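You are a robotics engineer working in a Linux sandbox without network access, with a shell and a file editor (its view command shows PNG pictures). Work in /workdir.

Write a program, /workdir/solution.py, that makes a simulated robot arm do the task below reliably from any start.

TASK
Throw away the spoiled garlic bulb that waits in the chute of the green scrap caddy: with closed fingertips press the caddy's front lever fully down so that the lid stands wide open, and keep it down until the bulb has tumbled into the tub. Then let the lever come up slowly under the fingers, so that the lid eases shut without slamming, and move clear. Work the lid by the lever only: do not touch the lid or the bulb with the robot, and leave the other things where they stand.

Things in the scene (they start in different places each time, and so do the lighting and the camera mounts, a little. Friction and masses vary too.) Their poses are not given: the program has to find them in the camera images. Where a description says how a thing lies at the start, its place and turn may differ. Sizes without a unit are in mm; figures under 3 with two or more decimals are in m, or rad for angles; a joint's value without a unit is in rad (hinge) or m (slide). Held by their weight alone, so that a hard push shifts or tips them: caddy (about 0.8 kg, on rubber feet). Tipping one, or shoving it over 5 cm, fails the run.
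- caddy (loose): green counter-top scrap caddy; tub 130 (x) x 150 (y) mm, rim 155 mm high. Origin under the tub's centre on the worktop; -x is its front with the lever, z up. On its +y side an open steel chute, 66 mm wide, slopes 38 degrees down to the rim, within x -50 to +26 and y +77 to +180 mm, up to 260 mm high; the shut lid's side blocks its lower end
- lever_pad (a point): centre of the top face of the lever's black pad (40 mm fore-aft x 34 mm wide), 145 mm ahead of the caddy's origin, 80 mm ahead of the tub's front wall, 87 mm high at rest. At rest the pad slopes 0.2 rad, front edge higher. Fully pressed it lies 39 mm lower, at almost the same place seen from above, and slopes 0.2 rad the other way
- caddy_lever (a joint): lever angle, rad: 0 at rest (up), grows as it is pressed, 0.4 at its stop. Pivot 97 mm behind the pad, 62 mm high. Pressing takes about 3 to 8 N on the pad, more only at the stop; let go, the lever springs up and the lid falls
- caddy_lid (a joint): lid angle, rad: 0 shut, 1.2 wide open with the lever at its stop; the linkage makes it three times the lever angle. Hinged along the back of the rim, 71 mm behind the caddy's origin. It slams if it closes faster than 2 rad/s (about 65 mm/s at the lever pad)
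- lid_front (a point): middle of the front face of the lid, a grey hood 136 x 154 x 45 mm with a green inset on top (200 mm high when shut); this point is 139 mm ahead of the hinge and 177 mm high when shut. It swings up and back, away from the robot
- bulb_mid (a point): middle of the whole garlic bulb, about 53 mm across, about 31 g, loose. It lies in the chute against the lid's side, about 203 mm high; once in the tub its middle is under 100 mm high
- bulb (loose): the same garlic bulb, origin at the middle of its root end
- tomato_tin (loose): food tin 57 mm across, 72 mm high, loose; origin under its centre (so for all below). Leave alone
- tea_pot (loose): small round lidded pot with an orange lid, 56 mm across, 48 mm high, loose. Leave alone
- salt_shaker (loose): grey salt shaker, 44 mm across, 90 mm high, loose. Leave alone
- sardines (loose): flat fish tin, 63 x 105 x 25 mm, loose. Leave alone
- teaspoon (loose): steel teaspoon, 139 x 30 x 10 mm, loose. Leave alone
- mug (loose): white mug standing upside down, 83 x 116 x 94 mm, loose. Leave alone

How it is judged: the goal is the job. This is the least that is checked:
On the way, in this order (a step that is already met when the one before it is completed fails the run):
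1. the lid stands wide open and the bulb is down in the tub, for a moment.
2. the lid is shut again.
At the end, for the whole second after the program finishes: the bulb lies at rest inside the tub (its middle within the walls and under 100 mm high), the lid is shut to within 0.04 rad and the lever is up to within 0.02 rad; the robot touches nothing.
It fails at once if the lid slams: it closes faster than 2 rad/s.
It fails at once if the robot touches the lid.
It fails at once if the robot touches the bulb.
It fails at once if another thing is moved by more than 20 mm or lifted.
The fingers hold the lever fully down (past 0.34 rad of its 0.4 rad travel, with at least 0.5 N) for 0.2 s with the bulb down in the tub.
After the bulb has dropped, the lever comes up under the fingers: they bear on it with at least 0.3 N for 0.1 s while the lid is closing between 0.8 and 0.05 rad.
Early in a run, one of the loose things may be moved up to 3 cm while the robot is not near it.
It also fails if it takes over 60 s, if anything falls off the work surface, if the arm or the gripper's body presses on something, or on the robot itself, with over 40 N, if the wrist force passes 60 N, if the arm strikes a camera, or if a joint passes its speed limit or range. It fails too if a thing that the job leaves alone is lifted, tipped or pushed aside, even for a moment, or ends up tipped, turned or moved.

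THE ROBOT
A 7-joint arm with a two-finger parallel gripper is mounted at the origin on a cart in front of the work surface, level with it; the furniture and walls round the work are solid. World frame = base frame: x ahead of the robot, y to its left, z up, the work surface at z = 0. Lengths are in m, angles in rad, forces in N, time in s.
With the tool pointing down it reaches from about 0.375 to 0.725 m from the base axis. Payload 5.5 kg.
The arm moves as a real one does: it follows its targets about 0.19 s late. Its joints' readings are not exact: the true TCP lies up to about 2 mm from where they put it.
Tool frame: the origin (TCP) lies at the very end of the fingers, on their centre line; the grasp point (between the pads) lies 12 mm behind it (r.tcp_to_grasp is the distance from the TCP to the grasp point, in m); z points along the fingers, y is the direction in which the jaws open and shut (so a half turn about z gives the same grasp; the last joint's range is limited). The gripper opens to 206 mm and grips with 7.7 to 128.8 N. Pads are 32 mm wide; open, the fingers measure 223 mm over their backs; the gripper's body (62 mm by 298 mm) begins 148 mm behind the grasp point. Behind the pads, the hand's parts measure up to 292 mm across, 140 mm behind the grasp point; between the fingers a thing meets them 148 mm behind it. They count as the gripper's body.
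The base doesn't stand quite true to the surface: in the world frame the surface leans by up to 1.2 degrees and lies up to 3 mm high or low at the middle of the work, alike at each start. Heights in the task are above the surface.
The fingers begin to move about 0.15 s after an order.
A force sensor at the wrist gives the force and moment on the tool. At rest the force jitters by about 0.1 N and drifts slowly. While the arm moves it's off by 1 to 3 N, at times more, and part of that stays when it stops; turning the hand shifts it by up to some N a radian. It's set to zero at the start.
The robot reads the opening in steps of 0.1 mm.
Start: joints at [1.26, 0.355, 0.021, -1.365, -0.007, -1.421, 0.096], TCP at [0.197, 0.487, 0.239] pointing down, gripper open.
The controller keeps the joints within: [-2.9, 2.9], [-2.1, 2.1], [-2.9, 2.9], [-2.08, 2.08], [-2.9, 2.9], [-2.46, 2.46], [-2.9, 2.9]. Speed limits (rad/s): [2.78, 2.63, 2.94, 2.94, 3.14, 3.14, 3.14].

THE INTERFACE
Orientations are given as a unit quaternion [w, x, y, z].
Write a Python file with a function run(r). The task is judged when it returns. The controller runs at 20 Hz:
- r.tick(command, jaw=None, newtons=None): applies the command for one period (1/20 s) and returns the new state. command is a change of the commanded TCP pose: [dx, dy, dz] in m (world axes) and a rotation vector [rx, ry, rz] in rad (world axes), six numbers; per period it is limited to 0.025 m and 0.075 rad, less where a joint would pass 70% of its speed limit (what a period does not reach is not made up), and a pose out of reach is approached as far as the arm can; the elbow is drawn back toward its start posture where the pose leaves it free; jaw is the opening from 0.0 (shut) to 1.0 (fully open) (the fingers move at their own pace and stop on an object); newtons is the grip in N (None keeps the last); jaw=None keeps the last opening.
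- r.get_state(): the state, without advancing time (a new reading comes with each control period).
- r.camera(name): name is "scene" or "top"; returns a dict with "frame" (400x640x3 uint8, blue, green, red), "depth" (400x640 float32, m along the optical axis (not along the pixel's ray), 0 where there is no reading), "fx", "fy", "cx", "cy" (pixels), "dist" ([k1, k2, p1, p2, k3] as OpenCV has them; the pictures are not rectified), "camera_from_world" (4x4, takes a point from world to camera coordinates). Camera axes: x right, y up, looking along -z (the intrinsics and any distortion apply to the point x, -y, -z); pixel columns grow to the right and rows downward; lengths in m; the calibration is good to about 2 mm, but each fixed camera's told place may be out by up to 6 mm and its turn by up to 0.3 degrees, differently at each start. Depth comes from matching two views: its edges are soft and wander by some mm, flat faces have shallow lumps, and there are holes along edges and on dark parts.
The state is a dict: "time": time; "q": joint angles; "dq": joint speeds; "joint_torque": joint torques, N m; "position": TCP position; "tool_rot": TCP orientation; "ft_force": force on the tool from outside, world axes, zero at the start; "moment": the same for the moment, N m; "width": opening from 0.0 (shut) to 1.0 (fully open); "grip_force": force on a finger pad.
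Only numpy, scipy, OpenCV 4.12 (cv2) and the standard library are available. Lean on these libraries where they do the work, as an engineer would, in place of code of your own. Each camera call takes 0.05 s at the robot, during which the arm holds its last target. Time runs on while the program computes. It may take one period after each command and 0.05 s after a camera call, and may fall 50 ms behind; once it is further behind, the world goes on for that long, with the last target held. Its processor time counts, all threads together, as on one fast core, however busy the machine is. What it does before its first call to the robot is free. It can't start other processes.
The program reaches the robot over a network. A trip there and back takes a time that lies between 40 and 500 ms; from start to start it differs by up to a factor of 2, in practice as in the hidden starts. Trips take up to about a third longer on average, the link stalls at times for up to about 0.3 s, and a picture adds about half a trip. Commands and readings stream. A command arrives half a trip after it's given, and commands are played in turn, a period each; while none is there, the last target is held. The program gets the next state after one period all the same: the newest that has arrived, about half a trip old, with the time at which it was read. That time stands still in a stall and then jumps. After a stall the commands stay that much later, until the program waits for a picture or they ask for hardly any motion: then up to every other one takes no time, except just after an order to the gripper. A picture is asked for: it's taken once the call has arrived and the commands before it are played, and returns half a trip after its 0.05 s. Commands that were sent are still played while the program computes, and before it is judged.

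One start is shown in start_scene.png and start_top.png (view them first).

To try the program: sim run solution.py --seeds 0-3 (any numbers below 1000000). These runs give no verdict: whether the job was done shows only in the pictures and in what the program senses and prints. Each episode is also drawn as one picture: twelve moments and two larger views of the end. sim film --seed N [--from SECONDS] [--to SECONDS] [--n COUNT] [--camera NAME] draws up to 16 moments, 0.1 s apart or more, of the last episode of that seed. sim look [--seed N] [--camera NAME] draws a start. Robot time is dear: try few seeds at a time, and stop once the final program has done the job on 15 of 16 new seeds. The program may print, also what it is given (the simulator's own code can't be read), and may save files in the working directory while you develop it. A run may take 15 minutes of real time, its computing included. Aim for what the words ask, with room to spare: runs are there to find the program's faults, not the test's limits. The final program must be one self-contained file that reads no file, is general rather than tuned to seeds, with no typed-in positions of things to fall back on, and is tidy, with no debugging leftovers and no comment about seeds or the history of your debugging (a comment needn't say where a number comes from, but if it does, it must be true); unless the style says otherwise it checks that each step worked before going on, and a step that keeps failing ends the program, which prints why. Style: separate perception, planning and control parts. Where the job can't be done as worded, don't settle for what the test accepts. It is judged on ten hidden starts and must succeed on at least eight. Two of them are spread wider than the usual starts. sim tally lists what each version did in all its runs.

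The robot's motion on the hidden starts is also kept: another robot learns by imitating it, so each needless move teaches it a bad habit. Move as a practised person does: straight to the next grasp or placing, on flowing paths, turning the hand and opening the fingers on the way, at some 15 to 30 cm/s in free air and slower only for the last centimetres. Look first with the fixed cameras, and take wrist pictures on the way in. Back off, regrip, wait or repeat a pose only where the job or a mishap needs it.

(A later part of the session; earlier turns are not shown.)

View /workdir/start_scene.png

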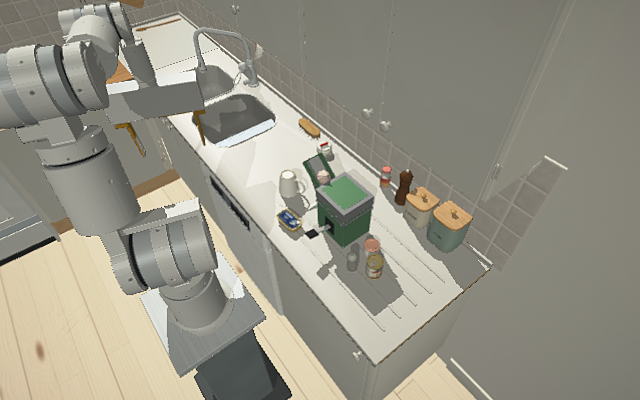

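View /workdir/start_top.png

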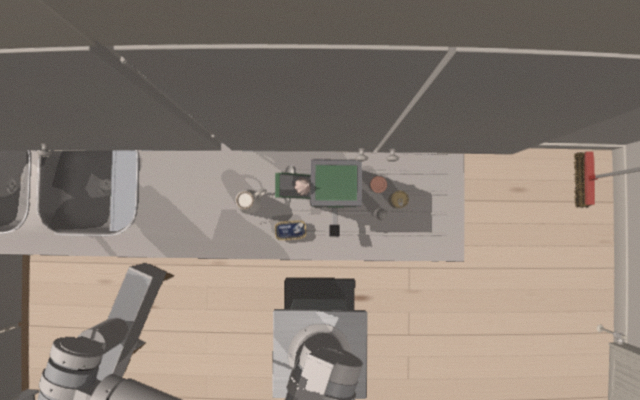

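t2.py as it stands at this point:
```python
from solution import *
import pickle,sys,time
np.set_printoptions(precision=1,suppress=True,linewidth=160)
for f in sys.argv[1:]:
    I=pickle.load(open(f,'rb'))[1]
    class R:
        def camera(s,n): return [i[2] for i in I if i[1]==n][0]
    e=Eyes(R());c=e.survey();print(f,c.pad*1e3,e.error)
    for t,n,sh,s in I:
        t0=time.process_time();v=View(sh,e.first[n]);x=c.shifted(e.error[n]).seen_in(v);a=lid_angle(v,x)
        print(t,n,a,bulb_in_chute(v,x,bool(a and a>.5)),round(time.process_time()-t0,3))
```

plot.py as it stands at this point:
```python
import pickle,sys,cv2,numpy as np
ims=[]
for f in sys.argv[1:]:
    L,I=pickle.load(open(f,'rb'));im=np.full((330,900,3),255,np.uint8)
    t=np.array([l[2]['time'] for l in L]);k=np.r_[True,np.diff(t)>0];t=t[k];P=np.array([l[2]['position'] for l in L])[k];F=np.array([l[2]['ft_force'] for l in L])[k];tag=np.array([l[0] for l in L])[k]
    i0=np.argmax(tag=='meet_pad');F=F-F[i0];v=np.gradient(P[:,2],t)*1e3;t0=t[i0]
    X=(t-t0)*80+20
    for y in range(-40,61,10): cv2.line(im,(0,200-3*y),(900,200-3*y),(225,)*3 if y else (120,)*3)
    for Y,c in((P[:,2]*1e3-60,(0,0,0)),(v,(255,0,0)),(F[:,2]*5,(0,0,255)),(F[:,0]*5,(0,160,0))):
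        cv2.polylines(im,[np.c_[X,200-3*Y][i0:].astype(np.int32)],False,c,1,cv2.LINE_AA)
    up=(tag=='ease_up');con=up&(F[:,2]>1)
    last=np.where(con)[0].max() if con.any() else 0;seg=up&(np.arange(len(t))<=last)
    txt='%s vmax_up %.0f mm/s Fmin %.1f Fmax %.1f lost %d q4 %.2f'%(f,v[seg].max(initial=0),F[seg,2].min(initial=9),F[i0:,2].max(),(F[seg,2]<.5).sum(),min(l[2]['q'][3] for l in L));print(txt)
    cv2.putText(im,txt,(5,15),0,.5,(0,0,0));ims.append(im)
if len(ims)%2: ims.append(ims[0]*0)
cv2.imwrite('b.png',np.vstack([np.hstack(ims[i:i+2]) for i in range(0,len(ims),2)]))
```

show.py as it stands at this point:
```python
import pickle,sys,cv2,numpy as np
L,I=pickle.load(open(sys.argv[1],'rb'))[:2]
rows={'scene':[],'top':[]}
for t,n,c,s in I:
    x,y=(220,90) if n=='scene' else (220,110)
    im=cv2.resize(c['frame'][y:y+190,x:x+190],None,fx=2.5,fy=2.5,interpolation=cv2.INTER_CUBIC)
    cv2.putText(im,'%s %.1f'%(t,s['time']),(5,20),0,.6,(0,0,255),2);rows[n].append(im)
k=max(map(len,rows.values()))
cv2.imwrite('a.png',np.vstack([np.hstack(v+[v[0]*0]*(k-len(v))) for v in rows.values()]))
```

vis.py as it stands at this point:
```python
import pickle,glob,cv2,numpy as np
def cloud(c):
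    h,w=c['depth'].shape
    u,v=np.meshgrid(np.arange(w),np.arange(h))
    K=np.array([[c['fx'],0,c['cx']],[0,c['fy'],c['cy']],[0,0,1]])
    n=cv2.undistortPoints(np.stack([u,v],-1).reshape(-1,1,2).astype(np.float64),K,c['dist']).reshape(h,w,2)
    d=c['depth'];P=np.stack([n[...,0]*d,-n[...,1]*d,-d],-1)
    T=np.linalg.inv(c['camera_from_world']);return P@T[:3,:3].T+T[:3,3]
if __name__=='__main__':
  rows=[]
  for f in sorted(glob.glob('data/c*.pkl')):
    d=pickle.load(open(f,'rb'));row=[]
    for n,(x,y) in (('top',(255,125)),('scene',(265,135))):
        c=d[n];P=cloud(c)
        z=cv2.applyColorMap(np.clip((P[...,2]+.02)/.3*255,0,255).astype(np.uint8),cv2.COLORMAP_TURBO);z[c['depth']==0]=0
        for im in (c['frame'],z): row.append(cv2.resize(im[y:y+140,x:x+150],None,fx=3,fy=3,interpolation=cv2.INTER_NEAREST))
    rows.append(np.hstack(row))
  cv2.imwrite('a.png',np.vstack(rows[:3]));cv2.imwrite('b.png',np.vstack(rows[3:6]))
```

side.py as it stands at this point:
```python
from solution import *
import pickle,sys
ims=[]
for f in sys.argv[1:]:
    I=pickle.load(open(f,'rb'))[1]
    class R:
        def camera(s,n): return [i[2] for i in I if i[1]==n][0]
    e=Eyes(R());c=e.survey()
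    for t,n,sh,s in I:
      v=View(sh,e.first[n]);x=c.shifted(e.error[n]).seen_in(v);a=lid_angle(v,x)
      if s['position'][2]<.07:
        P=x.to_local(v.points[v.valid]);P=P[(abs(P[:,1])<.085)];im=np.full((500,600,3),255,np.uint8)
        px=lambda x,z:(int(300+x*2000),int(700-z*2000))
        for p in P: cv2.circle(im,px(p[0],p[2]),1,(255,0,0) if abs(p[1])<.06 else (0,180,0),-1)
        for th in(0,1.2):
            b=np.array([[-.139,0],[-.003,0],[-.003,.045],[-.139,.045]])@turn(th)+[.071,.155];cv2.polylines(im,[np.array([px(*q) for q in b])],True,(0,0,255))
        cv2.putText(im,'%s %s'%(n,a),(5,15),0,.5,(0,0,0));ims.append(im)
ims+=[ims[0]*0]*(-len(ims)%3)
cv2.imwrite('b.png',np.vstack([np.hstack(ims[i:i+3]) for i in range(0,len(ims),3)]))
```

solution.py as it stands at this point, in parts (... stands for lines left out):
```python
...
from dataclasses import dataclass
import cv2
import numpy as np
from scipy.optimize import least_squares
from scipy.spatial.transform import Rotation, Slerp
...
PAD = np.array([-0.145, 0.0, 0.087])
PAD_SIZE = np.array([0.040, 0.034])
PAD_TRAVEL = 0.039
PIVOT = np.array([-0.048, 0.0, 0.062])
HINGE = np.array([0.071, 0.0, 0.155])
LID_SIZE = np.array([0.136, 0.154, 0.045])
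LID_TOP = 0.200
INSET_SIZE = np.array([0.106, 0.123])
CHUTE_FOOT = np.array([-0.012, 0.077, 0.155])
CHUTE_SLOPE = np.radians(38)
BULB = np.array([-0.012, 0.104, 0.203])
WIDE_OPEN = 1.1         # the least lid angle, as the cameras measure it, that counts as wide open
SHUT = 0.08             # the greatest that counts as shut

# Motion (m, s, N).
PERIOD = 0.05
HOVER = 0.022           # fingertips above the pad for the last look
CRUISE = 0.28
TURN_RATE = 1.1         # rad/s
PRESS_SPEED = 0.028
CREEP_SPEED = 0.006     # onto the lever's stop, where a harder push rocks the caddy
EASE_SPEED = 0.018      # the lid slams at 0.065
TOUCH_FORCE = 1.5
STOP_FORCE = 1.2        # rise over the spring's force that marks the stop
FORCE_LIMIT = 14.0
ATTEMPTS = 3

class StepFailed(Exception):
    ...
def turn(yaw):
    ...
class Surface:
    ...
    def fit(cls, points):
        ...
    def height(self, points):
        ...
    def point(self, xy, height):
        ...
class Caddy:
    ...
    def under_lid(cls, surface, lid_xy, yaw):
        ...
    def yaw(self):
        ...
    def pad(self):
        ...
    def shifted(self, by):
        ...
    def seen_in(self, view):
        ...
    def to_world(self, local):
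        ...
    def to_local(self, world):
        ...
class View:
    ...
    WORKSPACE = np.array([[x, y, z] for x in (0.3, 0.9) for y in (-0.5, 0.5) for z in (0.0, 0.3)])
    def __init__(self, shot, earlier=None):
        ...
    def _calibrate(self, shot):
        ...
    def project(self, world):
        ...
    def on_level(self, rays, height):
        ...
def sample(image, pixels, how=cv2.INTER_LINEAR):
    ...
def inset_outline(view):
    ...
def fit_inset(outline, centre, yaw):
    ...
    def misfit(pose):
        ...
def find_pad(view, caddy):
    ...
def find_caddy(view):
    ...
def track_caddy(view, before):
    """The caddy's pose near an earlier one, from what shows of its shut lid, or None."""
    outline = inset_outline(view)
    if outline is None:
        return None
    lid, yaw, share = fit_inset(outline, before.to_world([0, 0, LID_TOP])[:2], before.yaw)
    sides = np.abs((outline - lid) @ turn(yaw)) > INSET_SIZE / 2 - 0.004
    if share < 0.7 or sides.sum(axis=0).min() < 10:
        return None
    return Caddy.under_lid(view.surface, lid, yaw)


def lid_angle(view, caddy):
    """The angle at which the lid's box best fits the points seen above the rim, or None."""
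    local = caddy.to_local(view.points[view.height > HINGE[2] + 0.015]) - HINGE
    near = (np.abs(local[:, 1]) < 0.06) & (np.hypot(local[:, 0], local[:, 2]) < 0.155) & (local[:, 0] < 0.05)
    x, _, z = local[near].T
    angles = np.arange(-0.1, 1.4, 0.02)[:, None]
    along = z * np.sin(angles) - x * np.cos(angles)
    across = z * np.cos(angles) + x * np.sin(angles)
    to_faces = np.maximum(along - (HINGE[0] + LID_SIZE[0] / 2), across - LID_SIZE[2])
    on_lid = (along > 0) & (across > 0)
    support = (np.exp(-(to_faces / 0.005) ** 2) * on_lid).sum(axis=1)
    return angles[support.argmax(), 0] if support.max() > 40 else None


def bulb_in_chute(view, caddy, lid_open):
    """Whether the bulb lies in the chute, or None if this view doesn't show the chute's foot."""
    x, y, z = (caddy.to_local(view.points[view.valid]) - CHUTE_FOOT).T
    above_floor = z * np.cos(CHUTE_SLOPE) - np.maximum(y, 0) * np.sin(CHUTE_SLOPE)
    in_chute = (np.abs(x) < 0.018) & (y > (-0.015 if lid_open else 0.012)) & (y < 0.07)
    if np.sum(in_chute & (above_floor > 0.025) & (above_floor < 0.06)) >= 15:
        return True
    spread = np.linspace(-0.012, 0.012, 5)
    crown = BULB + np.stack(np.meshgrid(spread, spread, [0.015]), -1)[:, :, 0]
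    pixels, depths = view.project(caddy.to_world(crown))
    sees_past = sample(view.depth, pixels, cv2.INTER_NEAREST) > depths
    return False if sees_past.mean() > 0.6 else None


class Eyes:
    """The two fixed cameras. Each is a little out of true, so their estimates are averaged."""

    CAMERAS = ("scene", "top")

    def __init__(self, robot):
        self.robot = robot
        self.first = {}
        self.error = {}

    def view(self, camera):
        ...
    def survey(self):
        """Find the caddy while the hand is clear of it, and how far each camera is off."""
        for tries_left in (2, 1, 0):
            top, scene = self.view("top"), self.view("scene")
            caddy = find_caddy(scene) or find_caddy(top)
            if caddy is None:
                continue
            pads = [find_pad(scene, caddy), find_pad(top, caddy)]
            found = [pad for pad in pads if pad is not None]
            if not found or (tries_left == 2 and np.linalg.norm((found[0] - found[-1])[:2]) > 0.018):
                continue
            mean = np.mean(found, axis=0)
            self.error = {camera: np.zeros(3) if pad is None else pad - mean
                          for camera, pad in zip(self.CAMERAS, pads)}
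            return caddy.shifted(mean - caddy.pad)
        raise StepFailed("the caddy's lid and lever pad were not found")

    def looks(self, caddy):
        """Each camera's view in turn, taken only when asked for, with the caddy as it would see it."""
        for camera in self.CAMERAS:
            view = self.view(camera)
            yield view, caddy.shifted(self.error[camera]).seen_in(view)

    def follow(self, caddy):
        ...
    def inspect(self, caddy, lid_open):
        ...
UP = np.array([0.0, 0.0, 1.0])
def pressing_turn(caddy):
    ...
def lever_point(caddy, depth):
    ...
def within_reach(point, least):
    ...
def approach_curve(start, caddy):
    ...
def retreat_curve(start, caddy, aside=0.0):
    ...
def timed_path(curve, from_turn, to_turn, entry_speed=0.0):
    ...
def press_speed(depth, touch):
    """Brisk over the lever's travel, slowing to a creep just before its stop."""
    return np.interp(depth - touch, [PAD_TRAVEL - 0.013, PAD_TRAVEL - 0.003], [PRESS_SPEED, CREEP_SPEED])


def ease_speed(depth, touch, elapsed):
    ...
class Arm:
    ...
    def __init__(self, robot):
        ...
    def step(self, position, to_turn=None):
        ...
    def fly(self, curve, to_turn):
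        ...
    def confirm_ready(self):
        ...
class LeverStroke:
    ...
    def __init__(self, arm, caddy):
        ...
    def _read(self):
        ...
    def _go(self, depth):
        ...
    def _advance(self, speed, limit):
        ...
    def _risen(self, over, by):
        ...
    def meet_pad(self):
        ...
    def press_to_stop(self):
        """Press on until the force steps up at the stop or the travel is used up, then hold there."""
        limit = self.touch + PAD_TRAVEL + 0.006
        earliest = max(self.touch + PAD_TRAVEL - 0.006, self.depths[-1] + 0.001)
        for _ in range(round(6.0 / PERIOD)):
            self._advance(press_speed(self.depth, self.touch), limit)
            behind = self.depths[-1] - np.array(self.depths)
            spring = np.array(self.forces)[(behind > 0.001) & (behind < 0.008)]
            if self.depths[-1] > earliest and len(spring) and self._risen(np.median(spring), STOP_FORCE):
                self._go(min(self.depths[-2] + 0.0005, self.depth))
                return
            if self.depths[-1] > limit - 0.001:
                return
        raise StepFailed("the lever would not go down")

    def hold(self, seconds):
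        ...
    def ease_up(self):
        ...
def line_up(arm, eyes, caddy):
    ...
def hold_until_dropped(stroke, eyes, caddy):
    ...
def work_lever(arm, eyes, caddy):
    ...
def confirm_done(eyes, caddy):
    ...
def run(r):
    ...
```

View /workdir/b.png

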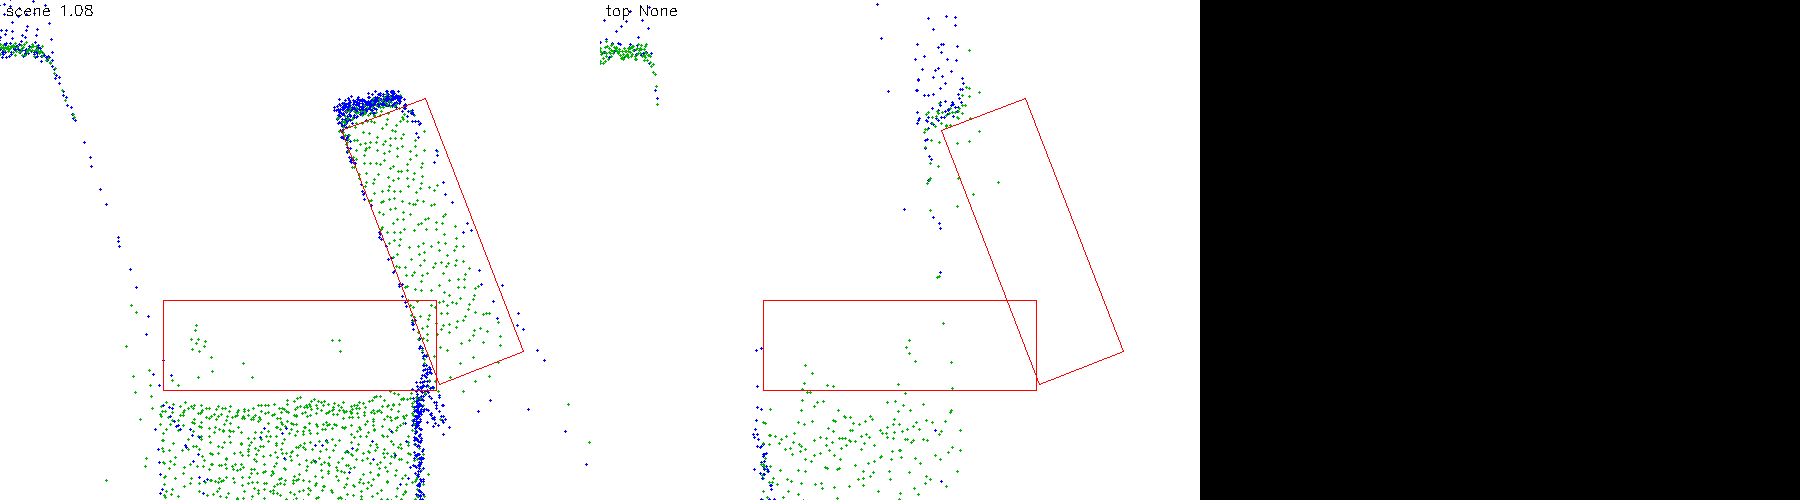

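```bash
cd /workdir; python3 - <<'E'
s=open('solution.py').read()
s=s.replace("return angles[support.argmax(), 0] if support.max() > 40 else None","return angles[support > 0.85 * support.max()].mean() if support.max() > 40 else None")
s=s.replace("WIDE_OPEN = 1.1  ","WIDE_OPEN = 1.07 ")
open('solution.py','w').write(s)
E
python3 t2.py data/e2.pkl | grep down; cat solution.py logger.py > e.py; sim run e.py --seeds 0-3; python3 plot.py data/r*.pkl
```

View /workdir/b.png

```text
down scene 1.07 False 0.006
down top None None 0.005
seed 0: ran (14.17 s)
  peaks (forces smoothed over 0.04 s; joint_speed as a share of its limit): {'wrist_N': 12.3, 'joint_speed': 0.23}
  printed:
    survey t=0.53 (array([490. , -42.2,  90.4]), -19.4, array([-3.3,  0.1, -0.9]))
    follow t=3.71 (array([ 0.6,  0.6, -0. ]), 0.1)
    meet_pad t=5.11 touch 1.7
    press_to_stop t=7.26 travel 39.8 F [3.1 3.1 2.9 6.2 8.4 9.1]
    inspect t=7.57 (np.float64(1.1500000000000001), False)
    inspect t=12.15 (np.float64(0.010000000000000012), False)
    Done: chute seen empty, lid seen shut.
    log 76656
seed 1: ran (13.93 s)
  peaks (forces smoothed over 0.04 s; joint_speed as a share of its limit): {'wrist_N': 12.8, 'joint_speed': 0.18}
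  printed:
    survey t=0.51 (array([451.3, 148. ,  82.4]), 18.3, array([ 3.7, -5.6,  4.8]))
    follow t=3.30 (array([ 1.7, -2.1,  0. ]), -0.1)
    meet_pad t=4.39 touch -4.8
    press_to_stop t=6.65 travel 39.7 F [2.9 2.7 2.6 5.2 7.  7.3]
    inspect t=7.23 (np.float64(1.11), False)
    inspect t=11.97 (np.float64(0.06000000000000003), False)
    Done: chute seen empty, lid seen shut.
    log 87318
seed 2: ran (14.21 s)
  peaks (forces smoothed over 0.04 s; joint_speed as a share of its limit): {'wrist_N': 13.51, 'joint_speed': 0.23}
  printed:
    survey t=0.59 (array([446.1, -31.4,  89.3]), -16.1, array([-3.5,  2.7, -4.6]))
    follow t=3.70 (array([ 0.3,  1.4, -0. ]), 0.0)
    meet_pad t=5.04 touch 0.0
    press_to_stop t=7.24 travel 39.7 F [2.8 2.8 2.8 4.7 7.8 9.4]
    inspect t=7.62 (np.float64(1.1500000000000001), False)
    inspect t=12.12 (np.float64(1.3877787807814457e-17), False)
    Done: chute seen empty, lid seen shut.
    log 84790
seed 3: ran (14.38 s)
  peaks (forces smoothed over 0.04 s; joint_speed as a share of its limit): {'wrist_N': 12.33, 'joint_speed': 0.25}
  printed:
    survey t=0.47 (array([427.7, -86.2,  88. ]), 3.4, array([-0.7,  1.3, -1. ]))
    follow t=3.67 (array([-0.7,  1.7, -0. ]), -0.1)
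    meet_pad t=4.87 touch -1.9
    press_to_stop t=7.12 travel 39.7 F [3.  2.9 2.8 5.7 8.2 9. ]
    inspect t=7.74 (np.float64(1.1500000000000001), False)
    inspect t=12.46 (np.float64(0.010000000000000012), False)
    Done: chute seen empty, lid seen shut.
    log 00506
seed 0 drawn, picture: /workdir/pics/film_12_0.png
seed 1 drawn, picture: /workdir/pics/film_12_1.png
seed 2 drawn, picture: /workdir/pics/film_12_2.png
seed 3 drawn, picture: /workdir/pics/film_12_3.png
4 run
data/r00506.pkl vmax_up 24 mm/s Fmin 1.5 Fmax 10.5 lost 0 q4 -1.86
data/r76656.pkl vmax_up 21 mm/s Fmin 2.0 Fmax 10.9 lost 0 q4 -1.72
data/r84790.pkl vmax_up 21 mm/s Fmin 1.8 Fmax 11.0 lost 0 q4 -1.83
data/r87318.pkl vmax_up 24 mm/s Fmin -0.2 Fmax 10.7 lost 1 q4 -1.78
```

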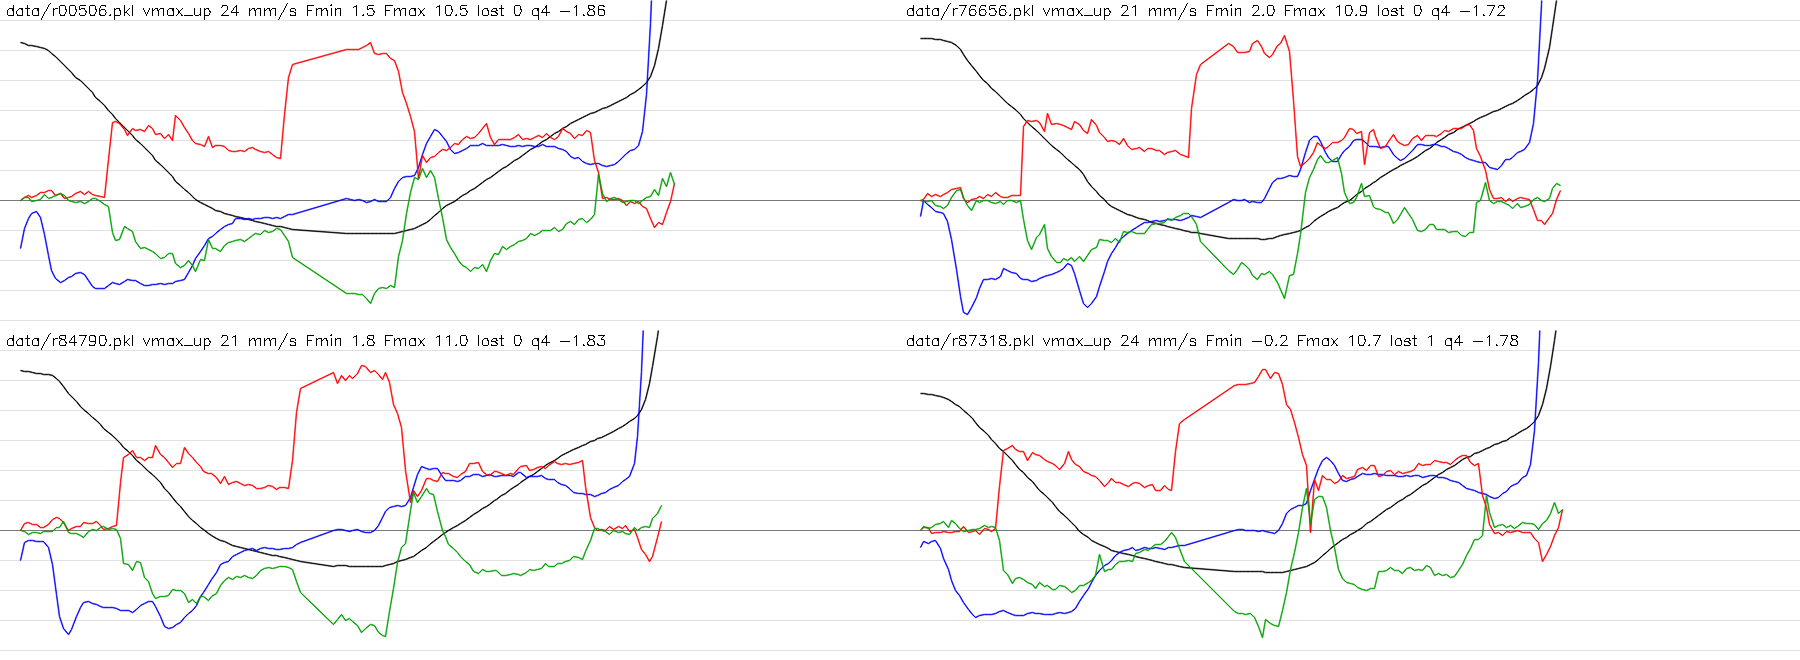

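```bash
cd /workdir; sed -i 's/x,y=(220,90) if n==.scene. else (220,110)/x,y=(200,70) if n=="scene" else (170,110)/' show.py; python3 show.py data/r87318.pkl; python3 t2.py data/r87318.pkl; sed -i "s/s\['position'\]\[2\]<.07/s['time']>5/" side.py; python3 side.py data/r87318.pkl
```

View /workdir/a.png

View /workdir/b.png

```text
data/r87318.pkl [451.3 148.   82.4] {'scene': array([ 0., -0.,  0.]), 'top': array([-0.,  0., -0.])}
 top 0.030000000000000016 True 0.006
 scene 0.010000000000000012 True 0.007
 scene 0.11000000000000003 None 0.006
 top 0.020000000000000014 True 0.006
 scene 1.11 None 0.006
 top 1.1300000000000001 False 0.005
 scene 0.06000000000000003 None 0.006
 top 0.020000000000000014 False 0.006
 scene 0.07000000000000002 None 0.006
 top 0.020000000000000014 False 0.006
```

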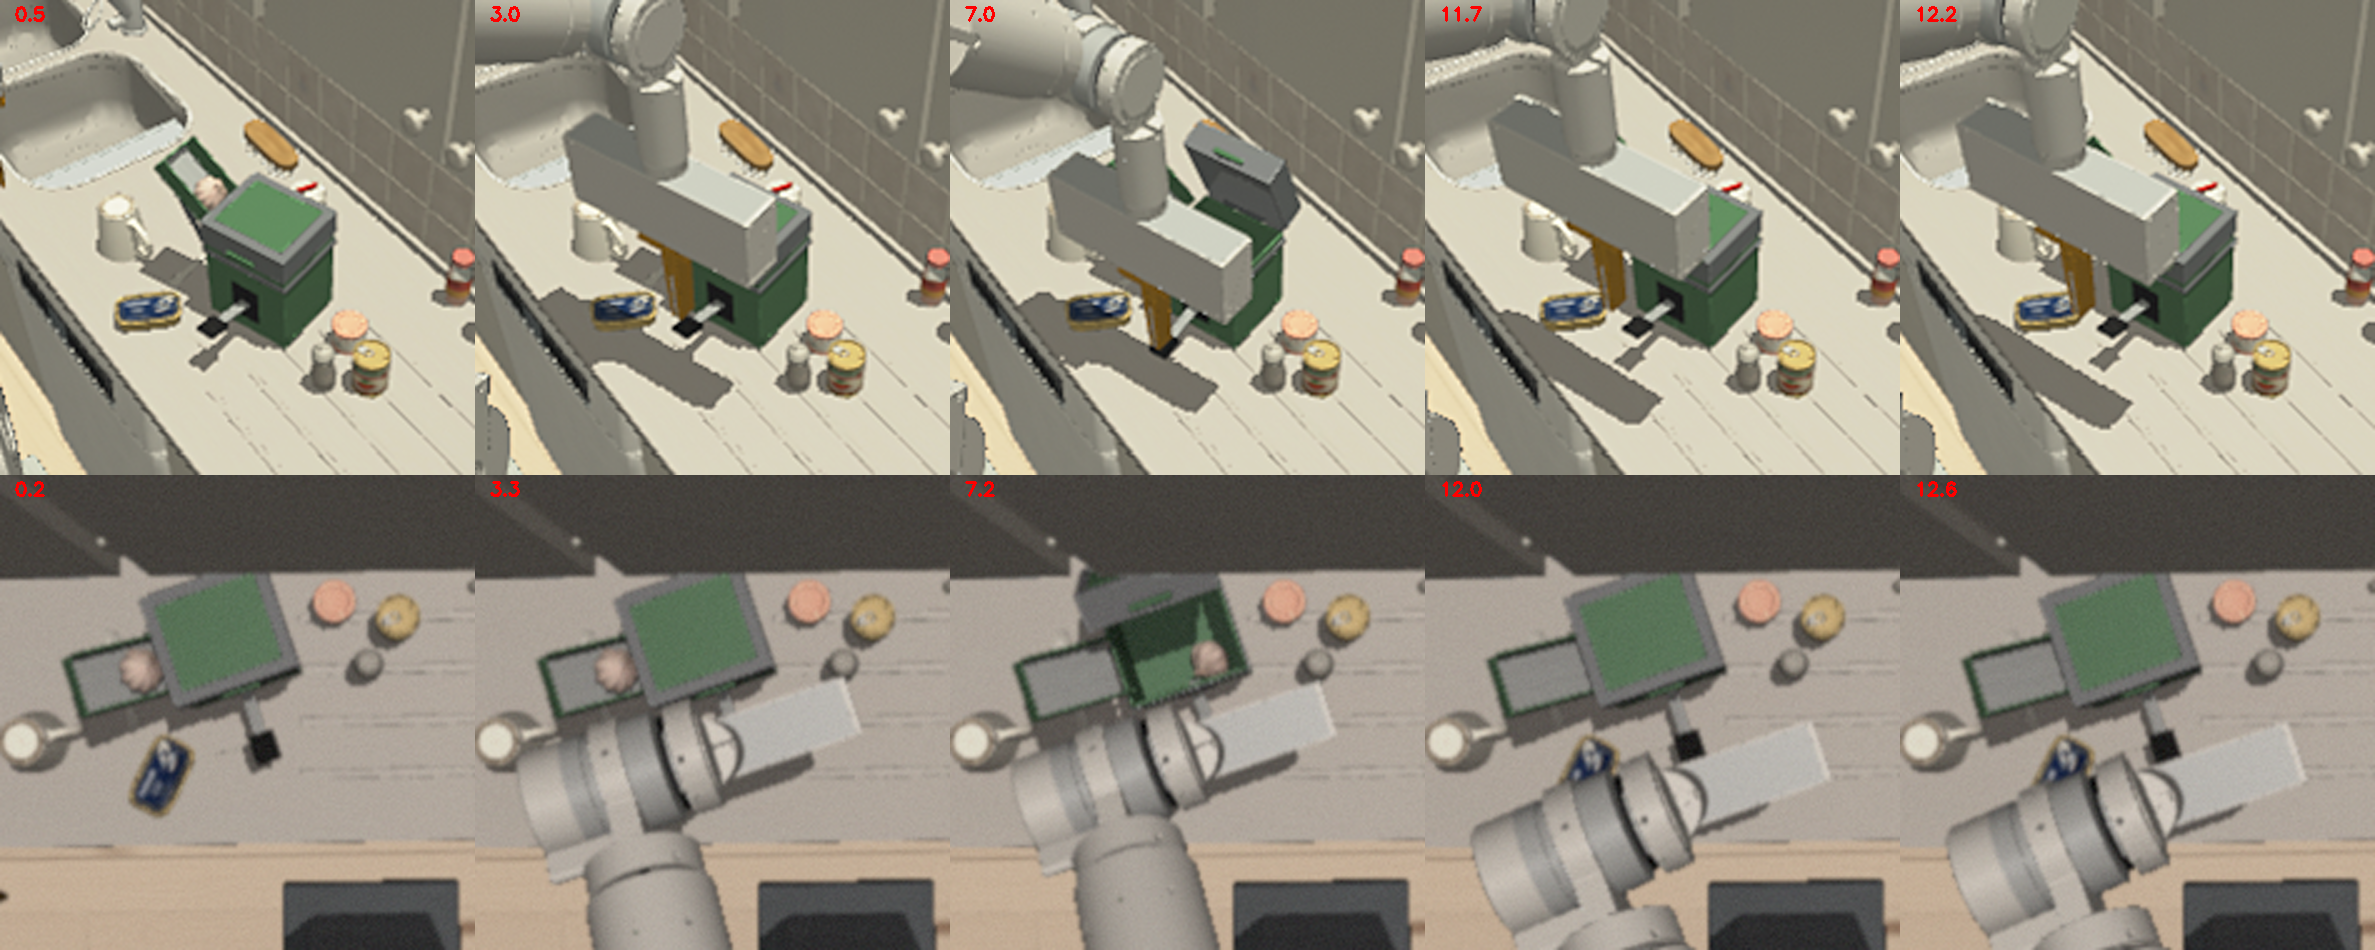

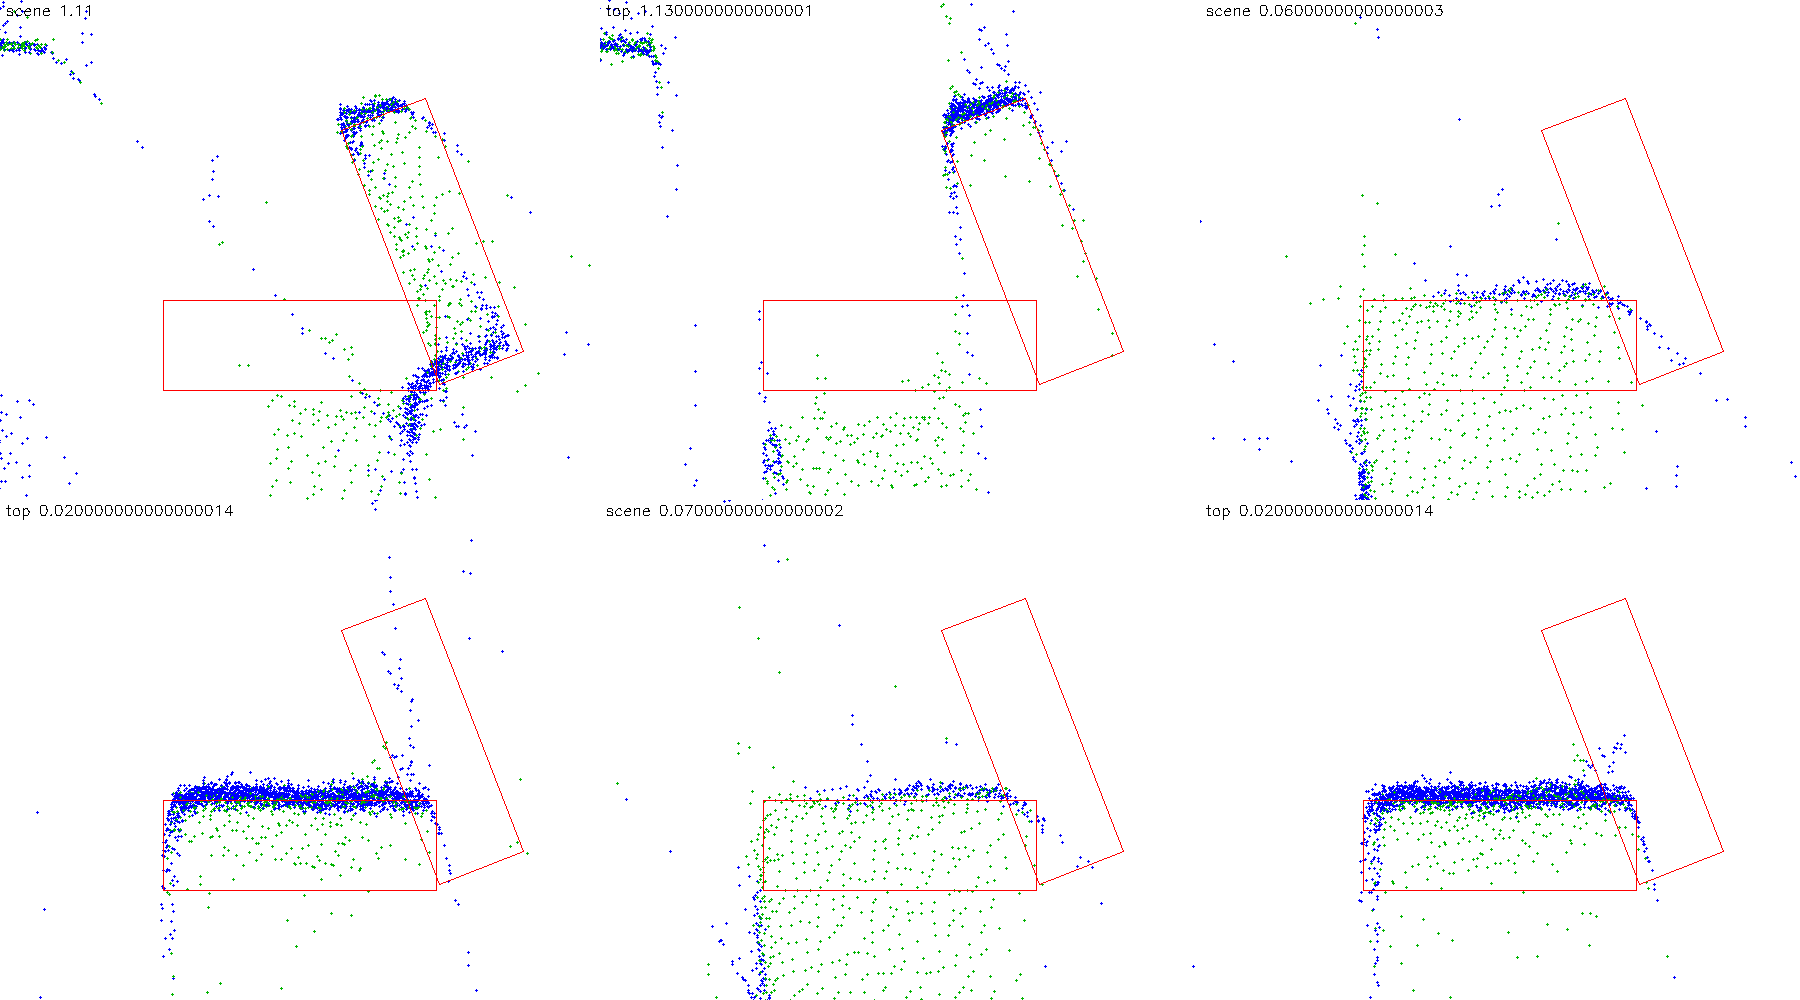

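```bash
cd /workdir; python3 - <<'E'
s=open('solution.py').read()
def rep(a,b):
    global s
    assert s.count(a)==1,a
    s=s.replace(a,b)
rep("WIDE_OPEN = 1.07 ","WIDE_OPEN = 1.03 ")
rep("""    near = (np.abs(local[:, 1]) < 0.06) & (np.hypot(local[:, 0], local[:, 2]) < 0.155) & (local[:, 0] < 0.05)
    x, _, z = local[near].T
""","""    radius = np.hypot(local[:, 0], local[:, 2])
    x, _, z = local[(np.abs(local[:, 1]) < 0.06) & (radius > 0.09) & (radius < 0.155)].T
""")
rep("support.max() > 40","support.max() > 60")
rep("if share < 0.7 or sides.sum(axis=0).min() < 10:","if share < 0.7 or len(outline) < 75 or sides.sum(axis=0).min() < 14:")
rep('''        for camera in self.CAMERAS:
            view = self.view(camera)
''','''        sight = (caddy.origin - self.first["scene"].eye)[:2]
        hand_in_the_way = sight @ caddy.axes[:2, 0] > 0.6 * np.linalg.norm(sight)
        for camera in ("top", "scene") if hand_in_the_way else ("scene", "top"):
            view = self.view(camera)
''')
rep('''    CAMERAS = ("scene", "top")

''','')
rep('zip(self.CAMERAS, pads)','zip(("scene", "top"), pads)')
rep("CREEP_SPEED = 0.006 ","CREEP_SPEED = 0.002 ")
rep("    return np.interp(depth - touch, [PAD_TRAVEL - 0.013, PAD_TRAVEL - 0.003], [PRESS_SPEED, CREEP_SPEED])",
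"    to_stop = touch + PAD_TRAVEL - depth\n    return np.interp(to_stop, [0.0, 0.003, 0.011], [CREEP_SPEED, 0.012, PRESS_SPEED])")
rep("self.depths[-2] + 0.0005","self.depths[-2] + 0.0003")
rep("for _ in range(round(6.0 / PERIOD))","for _ in range(round(7.0 / PERIOD))")
rep("limit = self.touch + PAD_TRAVEL + 0.006","limit = self.touch + PAD_TRAVEL + 0.005")
open('solution.py','w').write(s)
E
python3 t2.py data/r*.pkl | cut -c1-60; mkdir -p old; mv data/r*.pkl old; cat solution.py logger.py > e.py; sim run e.py --seeds 10-15 | grep -v drawn; python3 plot.py data/r*.pkl
```

View /workdir/b.png

```text
data/r00506.pkl [427.7 -86.2  88. ] {'scene': array([-0.,  0
 top 1.3877787807814457e-17 True 0.006
 scene 1.3877787807814457e-17 True 0.009
 scene None None 0.007
 scene 1.1500000000000001 None 0.007
 top 1.1500000000000001 False 0.006
 scene None None 0.007
 top 1.3877787807814457e-17 False 0.006
 scene 1.3877787807814457e-17 False 0.008
 top 1.3877787807814457e-17 False 0.006
data/r76656.pkl [490.  -42.2  90.4] {'scene': array([-0.,  0
 top 1.3877787807814457e-17 True 0.006
 scene 1.3877787807814457e-17 True 0.007
 scene 1.3877787807814457e-17 True 0.006
 scene 1.1500000000000001 False 0.007
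 scene 0.010000000000000016 False 0.007
 scene 0.010000000000000016 False 0.007
 top 1.3877787807814457e-17 None 0.005
data/r84790.pkl [446.1 -31.4  89.3] {'scene': array([-0.,  0
 top 1.3877787807814457e-17 True 0.005
 scene -0.009999999999999988 True 0.006
 scene -0.009999999999999988 True 0.006
 scene 1.1500000000000001 False 0.006
 scene 1.3877787807814457e-17 False 0.006
 scene -0.01999999999999999 False 0.006
 top 1.3877787807814457e-17 False 0.006
data/r87318.pkl [451.3 148.   82.4] {'scene': array([ 0., -0
 top 0.020000000000000014 True 0.005
 scene 1.3877787807814457e-17 True 0.006
 scene None None 0.006
 top 0.020000000000000014 True 0.006
 scene 1.1300000000000001 None 0.006
 top 1.1300000000000001 False 0.006
 scene None None 0.006
 top 0.020000000000000014 False 0.005
 scene None None 0.006
 top 0.020000000000000014 False 0.006
seed 10: ran (14.58 s)
  peaks (forces smoothed over 0.04 s; joint_speed as a share of its limit): {'wrist_N': 9.82, 'joint_speed': 0.26}
  printed:
    survey t=0.68 (array([ 418.6, -131. ,   88.9]), -14.1, array([ 1.2,  0.1, -0.3]))
    follow t=4.18 (array([ 0.8,  0.7, -0. ]), 0.1)
    meet_pad t=5.47 touch -1.2
    press_to_stop t=7.43 travel 38.9 F [2.7 2.6 3.4 5.2 6.1 6. ]
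    inspect t=7.85 (np.float64(1.1600000000000001), False)
    inspect t=12.37 (np.float64(0.020000000000000014), False)
    Done: chute seen empty, lid seen shut.
    log 58905
seed 11: ran (14.45 s)
  peaks (forces smoothed over 0.04 s; joint_speed as a share of its limit): {'wrist_N': 8.29, 'joint_speed': 0.21}
  printed:
    survey t=0.53 (array([453.4,  30.3,  84.5]), -18.6, array([-0.2, -0.4, -0.5]))
    follow t=3.40 (array([ 0.1,  0.8, -0. ]), -0.0)
    meet_pad t=4.55 touch -4.1
    press_to_stop t=7.60 travel 41.2 F [3.  3.8 4.5 5.1 5.8 6.4]
    inspect t=7.92 (np.float64(1.2200000000000004), False)
    inspect t=12.47 (np.float64(1.3877787807814457e-17), False)
    Done: chute seen empty, lid seen shut.
    log 36024
seed 12: ran (12.73 s)
  peaks (forces smoothed over 0.04 s; joint_speed as a share of its limit): {'wrist_N': 11.93, 'joint_speed': 0.19}
  printed:
    survey t=0.54 (array([423.8,  87.7,  82.8]), -12.8, array([ 0.6, -4.1, -1.5]))
    follow t=3.22 (array([ 0.6,  1.8, -0. ]), -0.1)
    meet_pad t=4.35 touch -4.0
    press_to_stop t=6.02 travel 37.6 F [3.1 3.1 3.3 5.6 8.2 8.5]
    inspect t=6.34 (np.float64(1.1600000000000001), False)
    inspect t=10.72 (np.float64(0.020000000000000014), False)
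    Done: chute seen empty, lid seen shut.
    log 60767
seed 13: ran (12.87 s, 0.05 s of it while the program computed)
  peaks (forces smoothed over 0.04 s; joint_speed as a share of its limit): {'wrist_N': 12.08, 'joint_speed': 0.18}
  printed:
    survey t=0.48 (array([480.3, 117.7,  85.7]), -9.6, array([-3.3, -2.2,  1.7]))
    follow t=3.16 (array([-0.7,  1.6, -0. ]), -0.0)
    meet_pad t=4.41 touch -0.4
    press_to_stop t=6.16 travel 38.3 F [2.8 2.8 3.6 6.7 9.  9.9]
    inspect t=6.45 (np.float64(1.1600000000000001), False)
    inspect t=10.94 (np.float64(-0.01999999999999999), False)
    Done: chute seen empty, lid seen shut.
    log 72676
seed 14: ran (13.6 s)
  peaks (forces smoothed over 0.04 s; joint_speed as a share of its limit): {'wrist_N': 12.78, 'joint_speed': 0.23}
  printed:
    survey t=0.48 (array([458.1, -29.6,  89. ]), 14.6, array([-0.7, -1.2,  0.2]))
    follow t=3.53 (array([-1.1, -1.8,  0.3]), 0.4)
    meet_pad t=4.83 touch 0.0
    press_to_stop t=6.93 travel 39.7 F [2.7 2.7 2.9 4.6 6.3 7.8]
    inspect t=7.22 (np.float64(1.12), False)
    inspect t=11.67 (np.float64(1.3877787807814457e-17), False)
    Done: chute seen empty, lid seen shut.
    log 36490
seed 15: ran (12.93 s)
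  peaks (forces smoothed over 0.04 s; joint_speed as a share of its limit): {'wrist_N': 12.14, 'joint_speed': 0.18}
  printed:
    survey t=0.52 (array([492.2, 137.3,  84.5]), -18.2, array([ 2. , -2.5, -1.5]))
    follow t=3.17 (array([ 0.2,  0.9, -0. ]), 0.0)
    meet_pad t=4.42 touch -1.2
    press_to_stop t=6.22 travel 38.6 F [3.  3.1 4.  6.4 8.8 9.1]
    inspect t=6.54 (np.float64(1.1600000000000001), False)
    inspect t=10.96 (np.float64(0.010000000000000016), False)
    Done: chute seen empty, lid seen shut.
    log 23203
6 run
data/r23203.pkl vmax_up 23 mm/s Fmin 2.3 Fmax 10.8 lost 0 q4 -1.67
data/r36024.pkl vmax_up 19 mm/s Fmin 1.8 Fmax 6.3 lost 0 q4 -1.82
data/r36490.pkl vmax_up 19 mm/s Fmin 1.6 Fmax 10.7 lost 0 q4 -1.81
data/r58905.pkl vmax_up 20 mm/s Fmin 1.9 Fmax 9.6 lost 0 q4 -1.85
data/r60767.pkl vmax_up 22 mm/s Fmin 1.8 Fmax 10.8 lost 0 q4 -1.87
data/r72676.pkl vmax_up 22 mm/s Fmin 2.1 Fmax 10.6 lost 0 q4 -1.71
```

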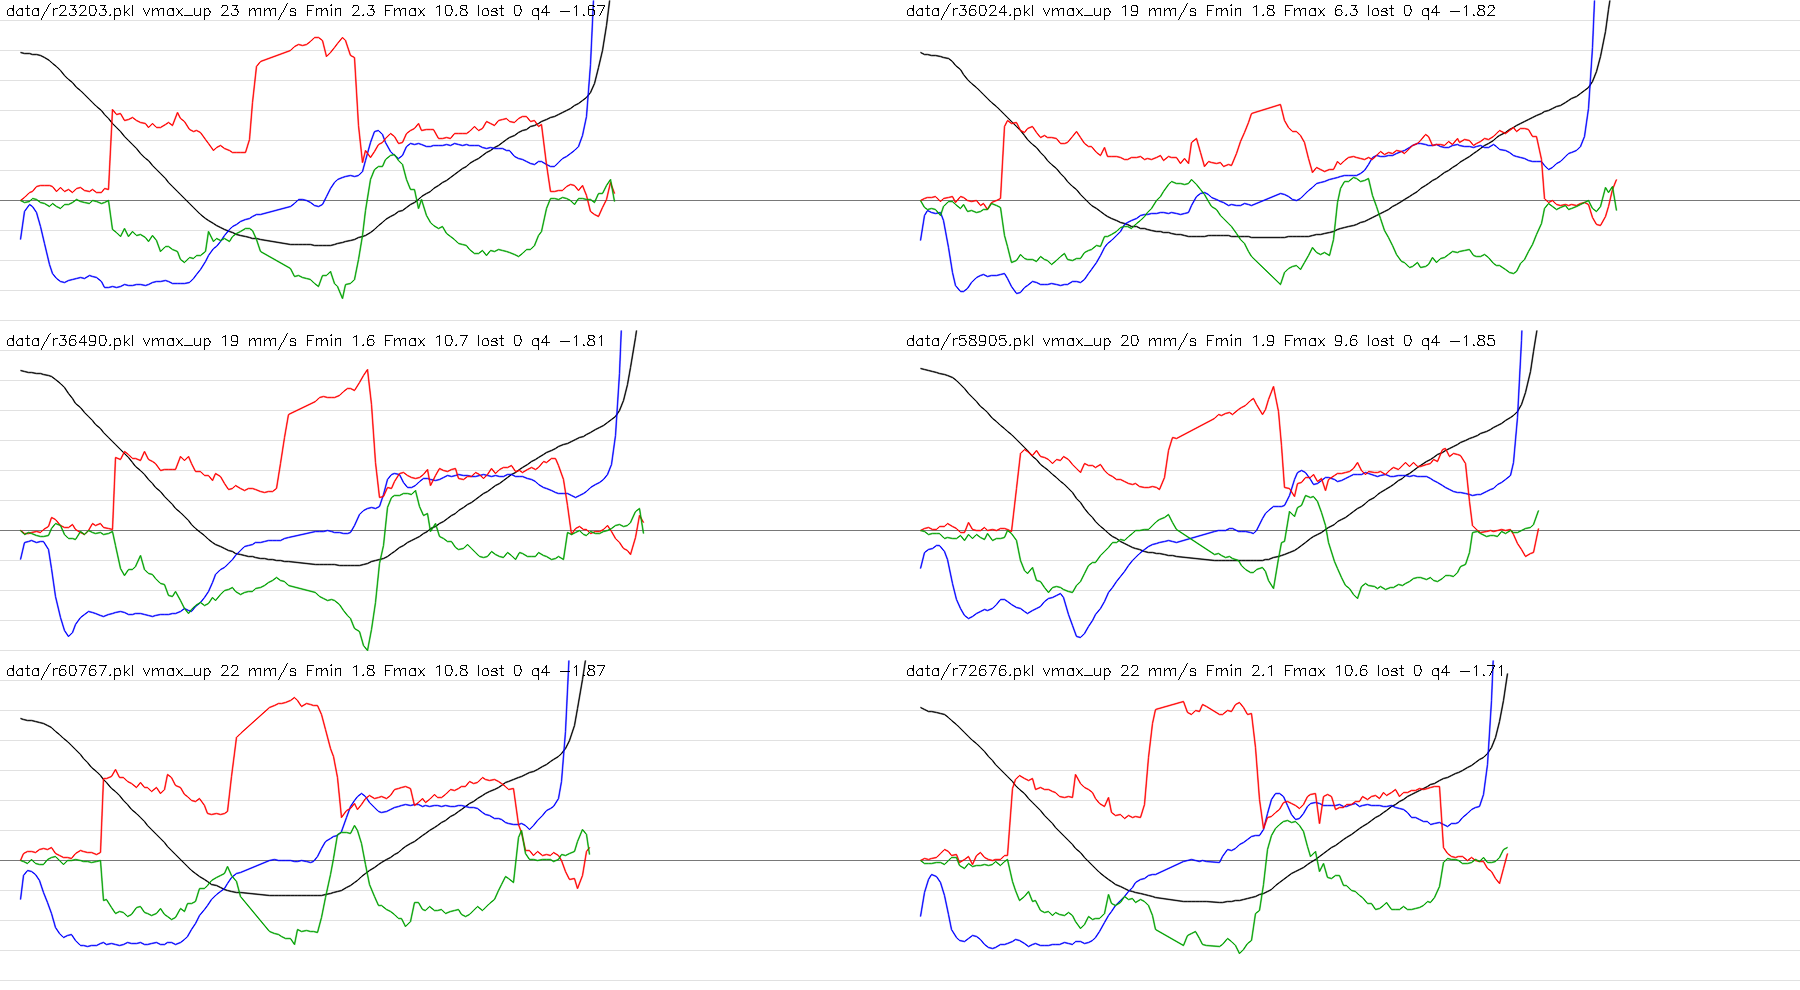

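```bash
cd /workdir; sed -i 's/\[CREEP_SPEED, 0.012, PRESS_SPEED\]/[CREEP_SPEED, 0.009, PRESS_SPEED]/' solution.py; cat > t3.py <<'E'
from solution import *
import pickle,glob
np.set_printoptions(precision=1,suppress=True,linewidth=160)
rng=np.random.default_rng(0)
for f in glob.glob('data/r*.pkl')+glob.glob('old/r*.pkl'):
    I=pickle.load(open(f,'rb'))[1]
    class R:
        def camera(s,n): return [i[2] for i in I if i[1]==n][0]
    e=Eyes(R());c=e.survey();out=[]
    for _,n,sh,s in [I[0]]+[i for i in I[2:] if i[3]['time']<4.5]:
        v=View(sh,e.first[n]);x=c.shifted(e.error[n]).seen_in(v);er=[]
        for k in range(12):
            a=rng.uniform(0,7);g=Caddy.under_lid(v.surface,x.origin[:2]+.033*np.array([np.cos(a),np.sin(a)]),x.yaw+rng.uniform(-.2,.2))
            t=track_caddy(v,g);er.append(np.nan if t is None else np.linalg.norm(t.pad-x.pad)*1e3)
        out.append((n,round(float(np.max(er)),1)))
    print(f,out)
I=pickle.load(open('data/r23203.pkl','rb'))[1]
from vis import cloud
for i in (0,1):
  P=cloud(I[i][2])[I[i][2]['depth']>0];P=P[(P[:,0]>.5)&(abs(P[:,1])<.35)&(P[:,2]>.4)&(P[:,2]<.8)];print(I[i][1],np.percentile(P[:,0],[0.05,.3,1,10,50])*1e3,np.percentile(P[:,2],[.1,1])*1e3,P[np.argsort(P[:,0])[:30:6]]*1e3)
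_,n,sh,s=I[2];P=cloud(sh)[sh['depth']>0]-s['position'];P=P[(P[:,0]<.11)&(P[:,0]>0)&(abs(P[:,1])<.1)]
for z in np.arange(.15,.7,.05):
    m=(P[:,2]>z)&(P[:,2]<z+.05)
    if m.sum()>10: print('z %.2f'%z,np.percentile(P[m,0],98)*1e3)
S=Surface(np.array([0,0,1.]),0);st=np.array([.197,.487,.239]);R0=Rotation.from_quat([.829,.559,0,0]);w=[]
for x in(.54,.6,.67):
 for y in(-.25,0,.28):
  for yaw in(-.7,0,.7):
    c=Caddy.under_lid(S,np.array([x,y]),yaw);p=list(timed_path(approach_curve(st,c),R0,pressing_turn(c)));P=np.array([q[0] for q in p]);Rs=Rotation.concatenate([q[1] for q in p])
    def gap(pts):
        l=c.to_local(pts);d=lambda lo,hi:np.linalg.norm(np.maximum(0,np.maximum(lo-l,l-hi)),axis=-1).min()
        return min(d(np.array([-.075,-.077,0]),np.array([.07,.077,.2])),d(np.array([-.05,.077,.15]),np.array([.026,.18,.26])))
    op=np.clip(1-(np.arange(len(P))*.05-.15)/.85,0,1)*.103+.0085
    g=min(min(gap(P+Rs.apply(np.c_[op*0+a*.016,op*b,op*0-z])) for a in(-1,1) for b in(-1,1) for z in(0,.05,.1,.14)),min(gap(P+Rs.apply([a*.031,b*.149,-.15])) for a in(-1,1) for b in np.linspace(-1,1,9)))
    print(x,y,yaw,'T %.1f rmin %.3f (pad %.3f) gap %.3f v %.2f rot %.3f'%(len(P)*.05,np.hypot(*P[:,:2].T).min(),np.hypot(*c.pad[:2]),g,np.linalg.norm(np.diff(P,axis=0),axis=1).max()*20,(Rs[1:]*Rs[:-1].inv()).magnitude().max()))
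E
python3 t3.py
```

```text
data/r36024.pkl [('top', 1.6), ('scene', 0.9)]
data/r23203.pkl [('top', 1.3), ('scene', 0.9)]
data/r36490.pkl [('top', 1.9), ('top', 2.1)]
data/r58905.pkl [('top', 2.2), ('scene', 1.1)]
data/r60767.pkl [('top', 0.7), ('scene', 1.9)]
data/r72676.pkl [('top', 0.3), ('scene', 1.7)]
old/r84790.pkl [('top', 1.4), ('scene', 1.4)]
old/r87318.pkl [('top', 2.4), ('scene', nan), ('top', 2.7)]
old/r00506.pkl [('top', 1.7), ('scene', nan)]
old/r76656.pkl [('top', 1.8), ('scene', 0.8)]
top [603.1 605.  622.4 625.9 629.3] [421.4 489.5] [[ 601.4 -153.1  543.2]
 [ 603.4  -79.3  547.5]
 [ 603.5 -148.5  544.3]
 [ 603.9  -84.2  543.7]
 [ 604.1  -88.5  524.3]]
scene [599.3 603.8 621.6 626.8 630. ] [470. 492.] [[ 596.7  -89.5  534.8]
 [ 599.1  -90.1  540.8]
 [ 599.5 -158.1  533.6]
 [ 600.   -93.3  539. ]
 [ 600.8 -163.3  539.7]]
z 0.15 83.24187787277178
z 0.20 100.58548368538523
z 0.25 47.123415609798656
z 0.30 31.73926467721778
z 0.35 44.992359314264334
z 0.40 61.972789567209055
z 0.45 82.9272896305039
z 0.50 39.8940564103941
0.54 -0.25 -0.7 T 3.1 rmin 0.366 (pad 0.457) gap 0.054 v 0.28 rot 0.037
0.54 -0.25 0 T 3.4 rmin 0.343 (pad 0.467) gap 0.054 v 0.28 rot 0.021
0.54 -0.25 0.7 T 3.9 rmin 0.215 (pad 0.550) gap 0.051 v 0.28 rot 0.007
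0.54 0 -0.7 T 2.4 rmin 0.417 (pad 0.439) gap 0.054 v 0.28 rot 0.054
0.54 0 0 T 2.6 rmin 0.378 (pad 0.395) gap 0.054 v 0.28 rot 0.030
0.54 0 0.7 T 3.0 rmin 0.308 (pad 0.439) gap 0.051 v 0.28 rot 0.010
0.54 0.28 -0.7 T 2.3 rmin 0.524 (pad 0.569) gap 0.054 v 0.17 rot 0.055
0.54 0.28 0 T 1.8 rmin 0.479 (pad 0.484) gap 0.054 v 0.28 rot 0.051
0.54 0.28 0.7 T 2.1 rmin 0.450 (pad 0.468) gap 0.053 v 0.28 rot 0.016
0.6 -0.25 -0.7 T 3.2 rmin 0.388 (pad 0.514) gap 0.054 v 0.28 rot 0.036
0.6 -0.25 0 T 3.5 rmin 0.365 (pad 0.519) gap 0.054 v 0.28 rot 0.021
0.6 -0.25 0.7 T 3.9 rmin 0.253 (pad 0.598) gap 0.052 v 0.28 rot 0.007
0.6 0 -0.7 T 2.5 rmin 0.448 (pad 0.498) gap 0.054 v 0.28 rot 0.051
0.6 0 0 T 2.7 rmin 0.402 (pad 0.455) gap 0.054 v 0.28 rot 0.029
0.6 0 0.7 T 3.1 rmin 0.348 (pad 0.498) gap 0.052 v 0.28 rot 0.010
0.6 0.28 -0.7 T 2.3 rmin 0.525 (pad 0.615) gap 0.054 v 0.20 rot 0.055
0.6 0.28 0 T 1.9 rmin 0.503 (pad 0.534) gap 0.054 v 0.28 rot 0.045
0.6 0.28 0.7 T 2.2 rmin 0.481 (pad 0.523) gap 0.054 v 0.28 rot 0.015
0.67 -0.25 -0.7 T 3.3 rmin 0.411 (pad 0.581) gap 0.054 v 0.28 rot 0.035
0.67 -0.25 0 T 3.6 rmin 0.391 (pad 0.581) gap 0.054 v 0.28 rot 0.020
0.67 -0.25 0.7 T 4.0 rmin 0.296 (pad 0.656) gap 0.053 v 0.28 rot 0.007
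0.67 0 -0.7 T 2.6 rmin 0.475 (pad 0.567) gap 0.054 v 0.28 rot 0.047
0.67 0 0 T 2.8 rmin 0.435 (pad 0.525) gap 0.054 v 0.28 rot 0.027
0.67 0 0.7 T 3.2 rmin 0.394 (pad 0.567) gap 0.053 v 0.28 rot 0.010
0.67 0.28 -0.7 T 2.3 rmin 0.525 (pad 0.672) gap 0.054 v 0.24 rot 0.055
0.67 0.28 0 T 2.1 rmin 0.517 (pad 0.595) gap 0.054 v 0.28 rot 0.040
0.67 0.28 0.7 T 2.4 rmin 0.501 (pad 0.589) gap 0.054 v 0.28 rot 0.014
```

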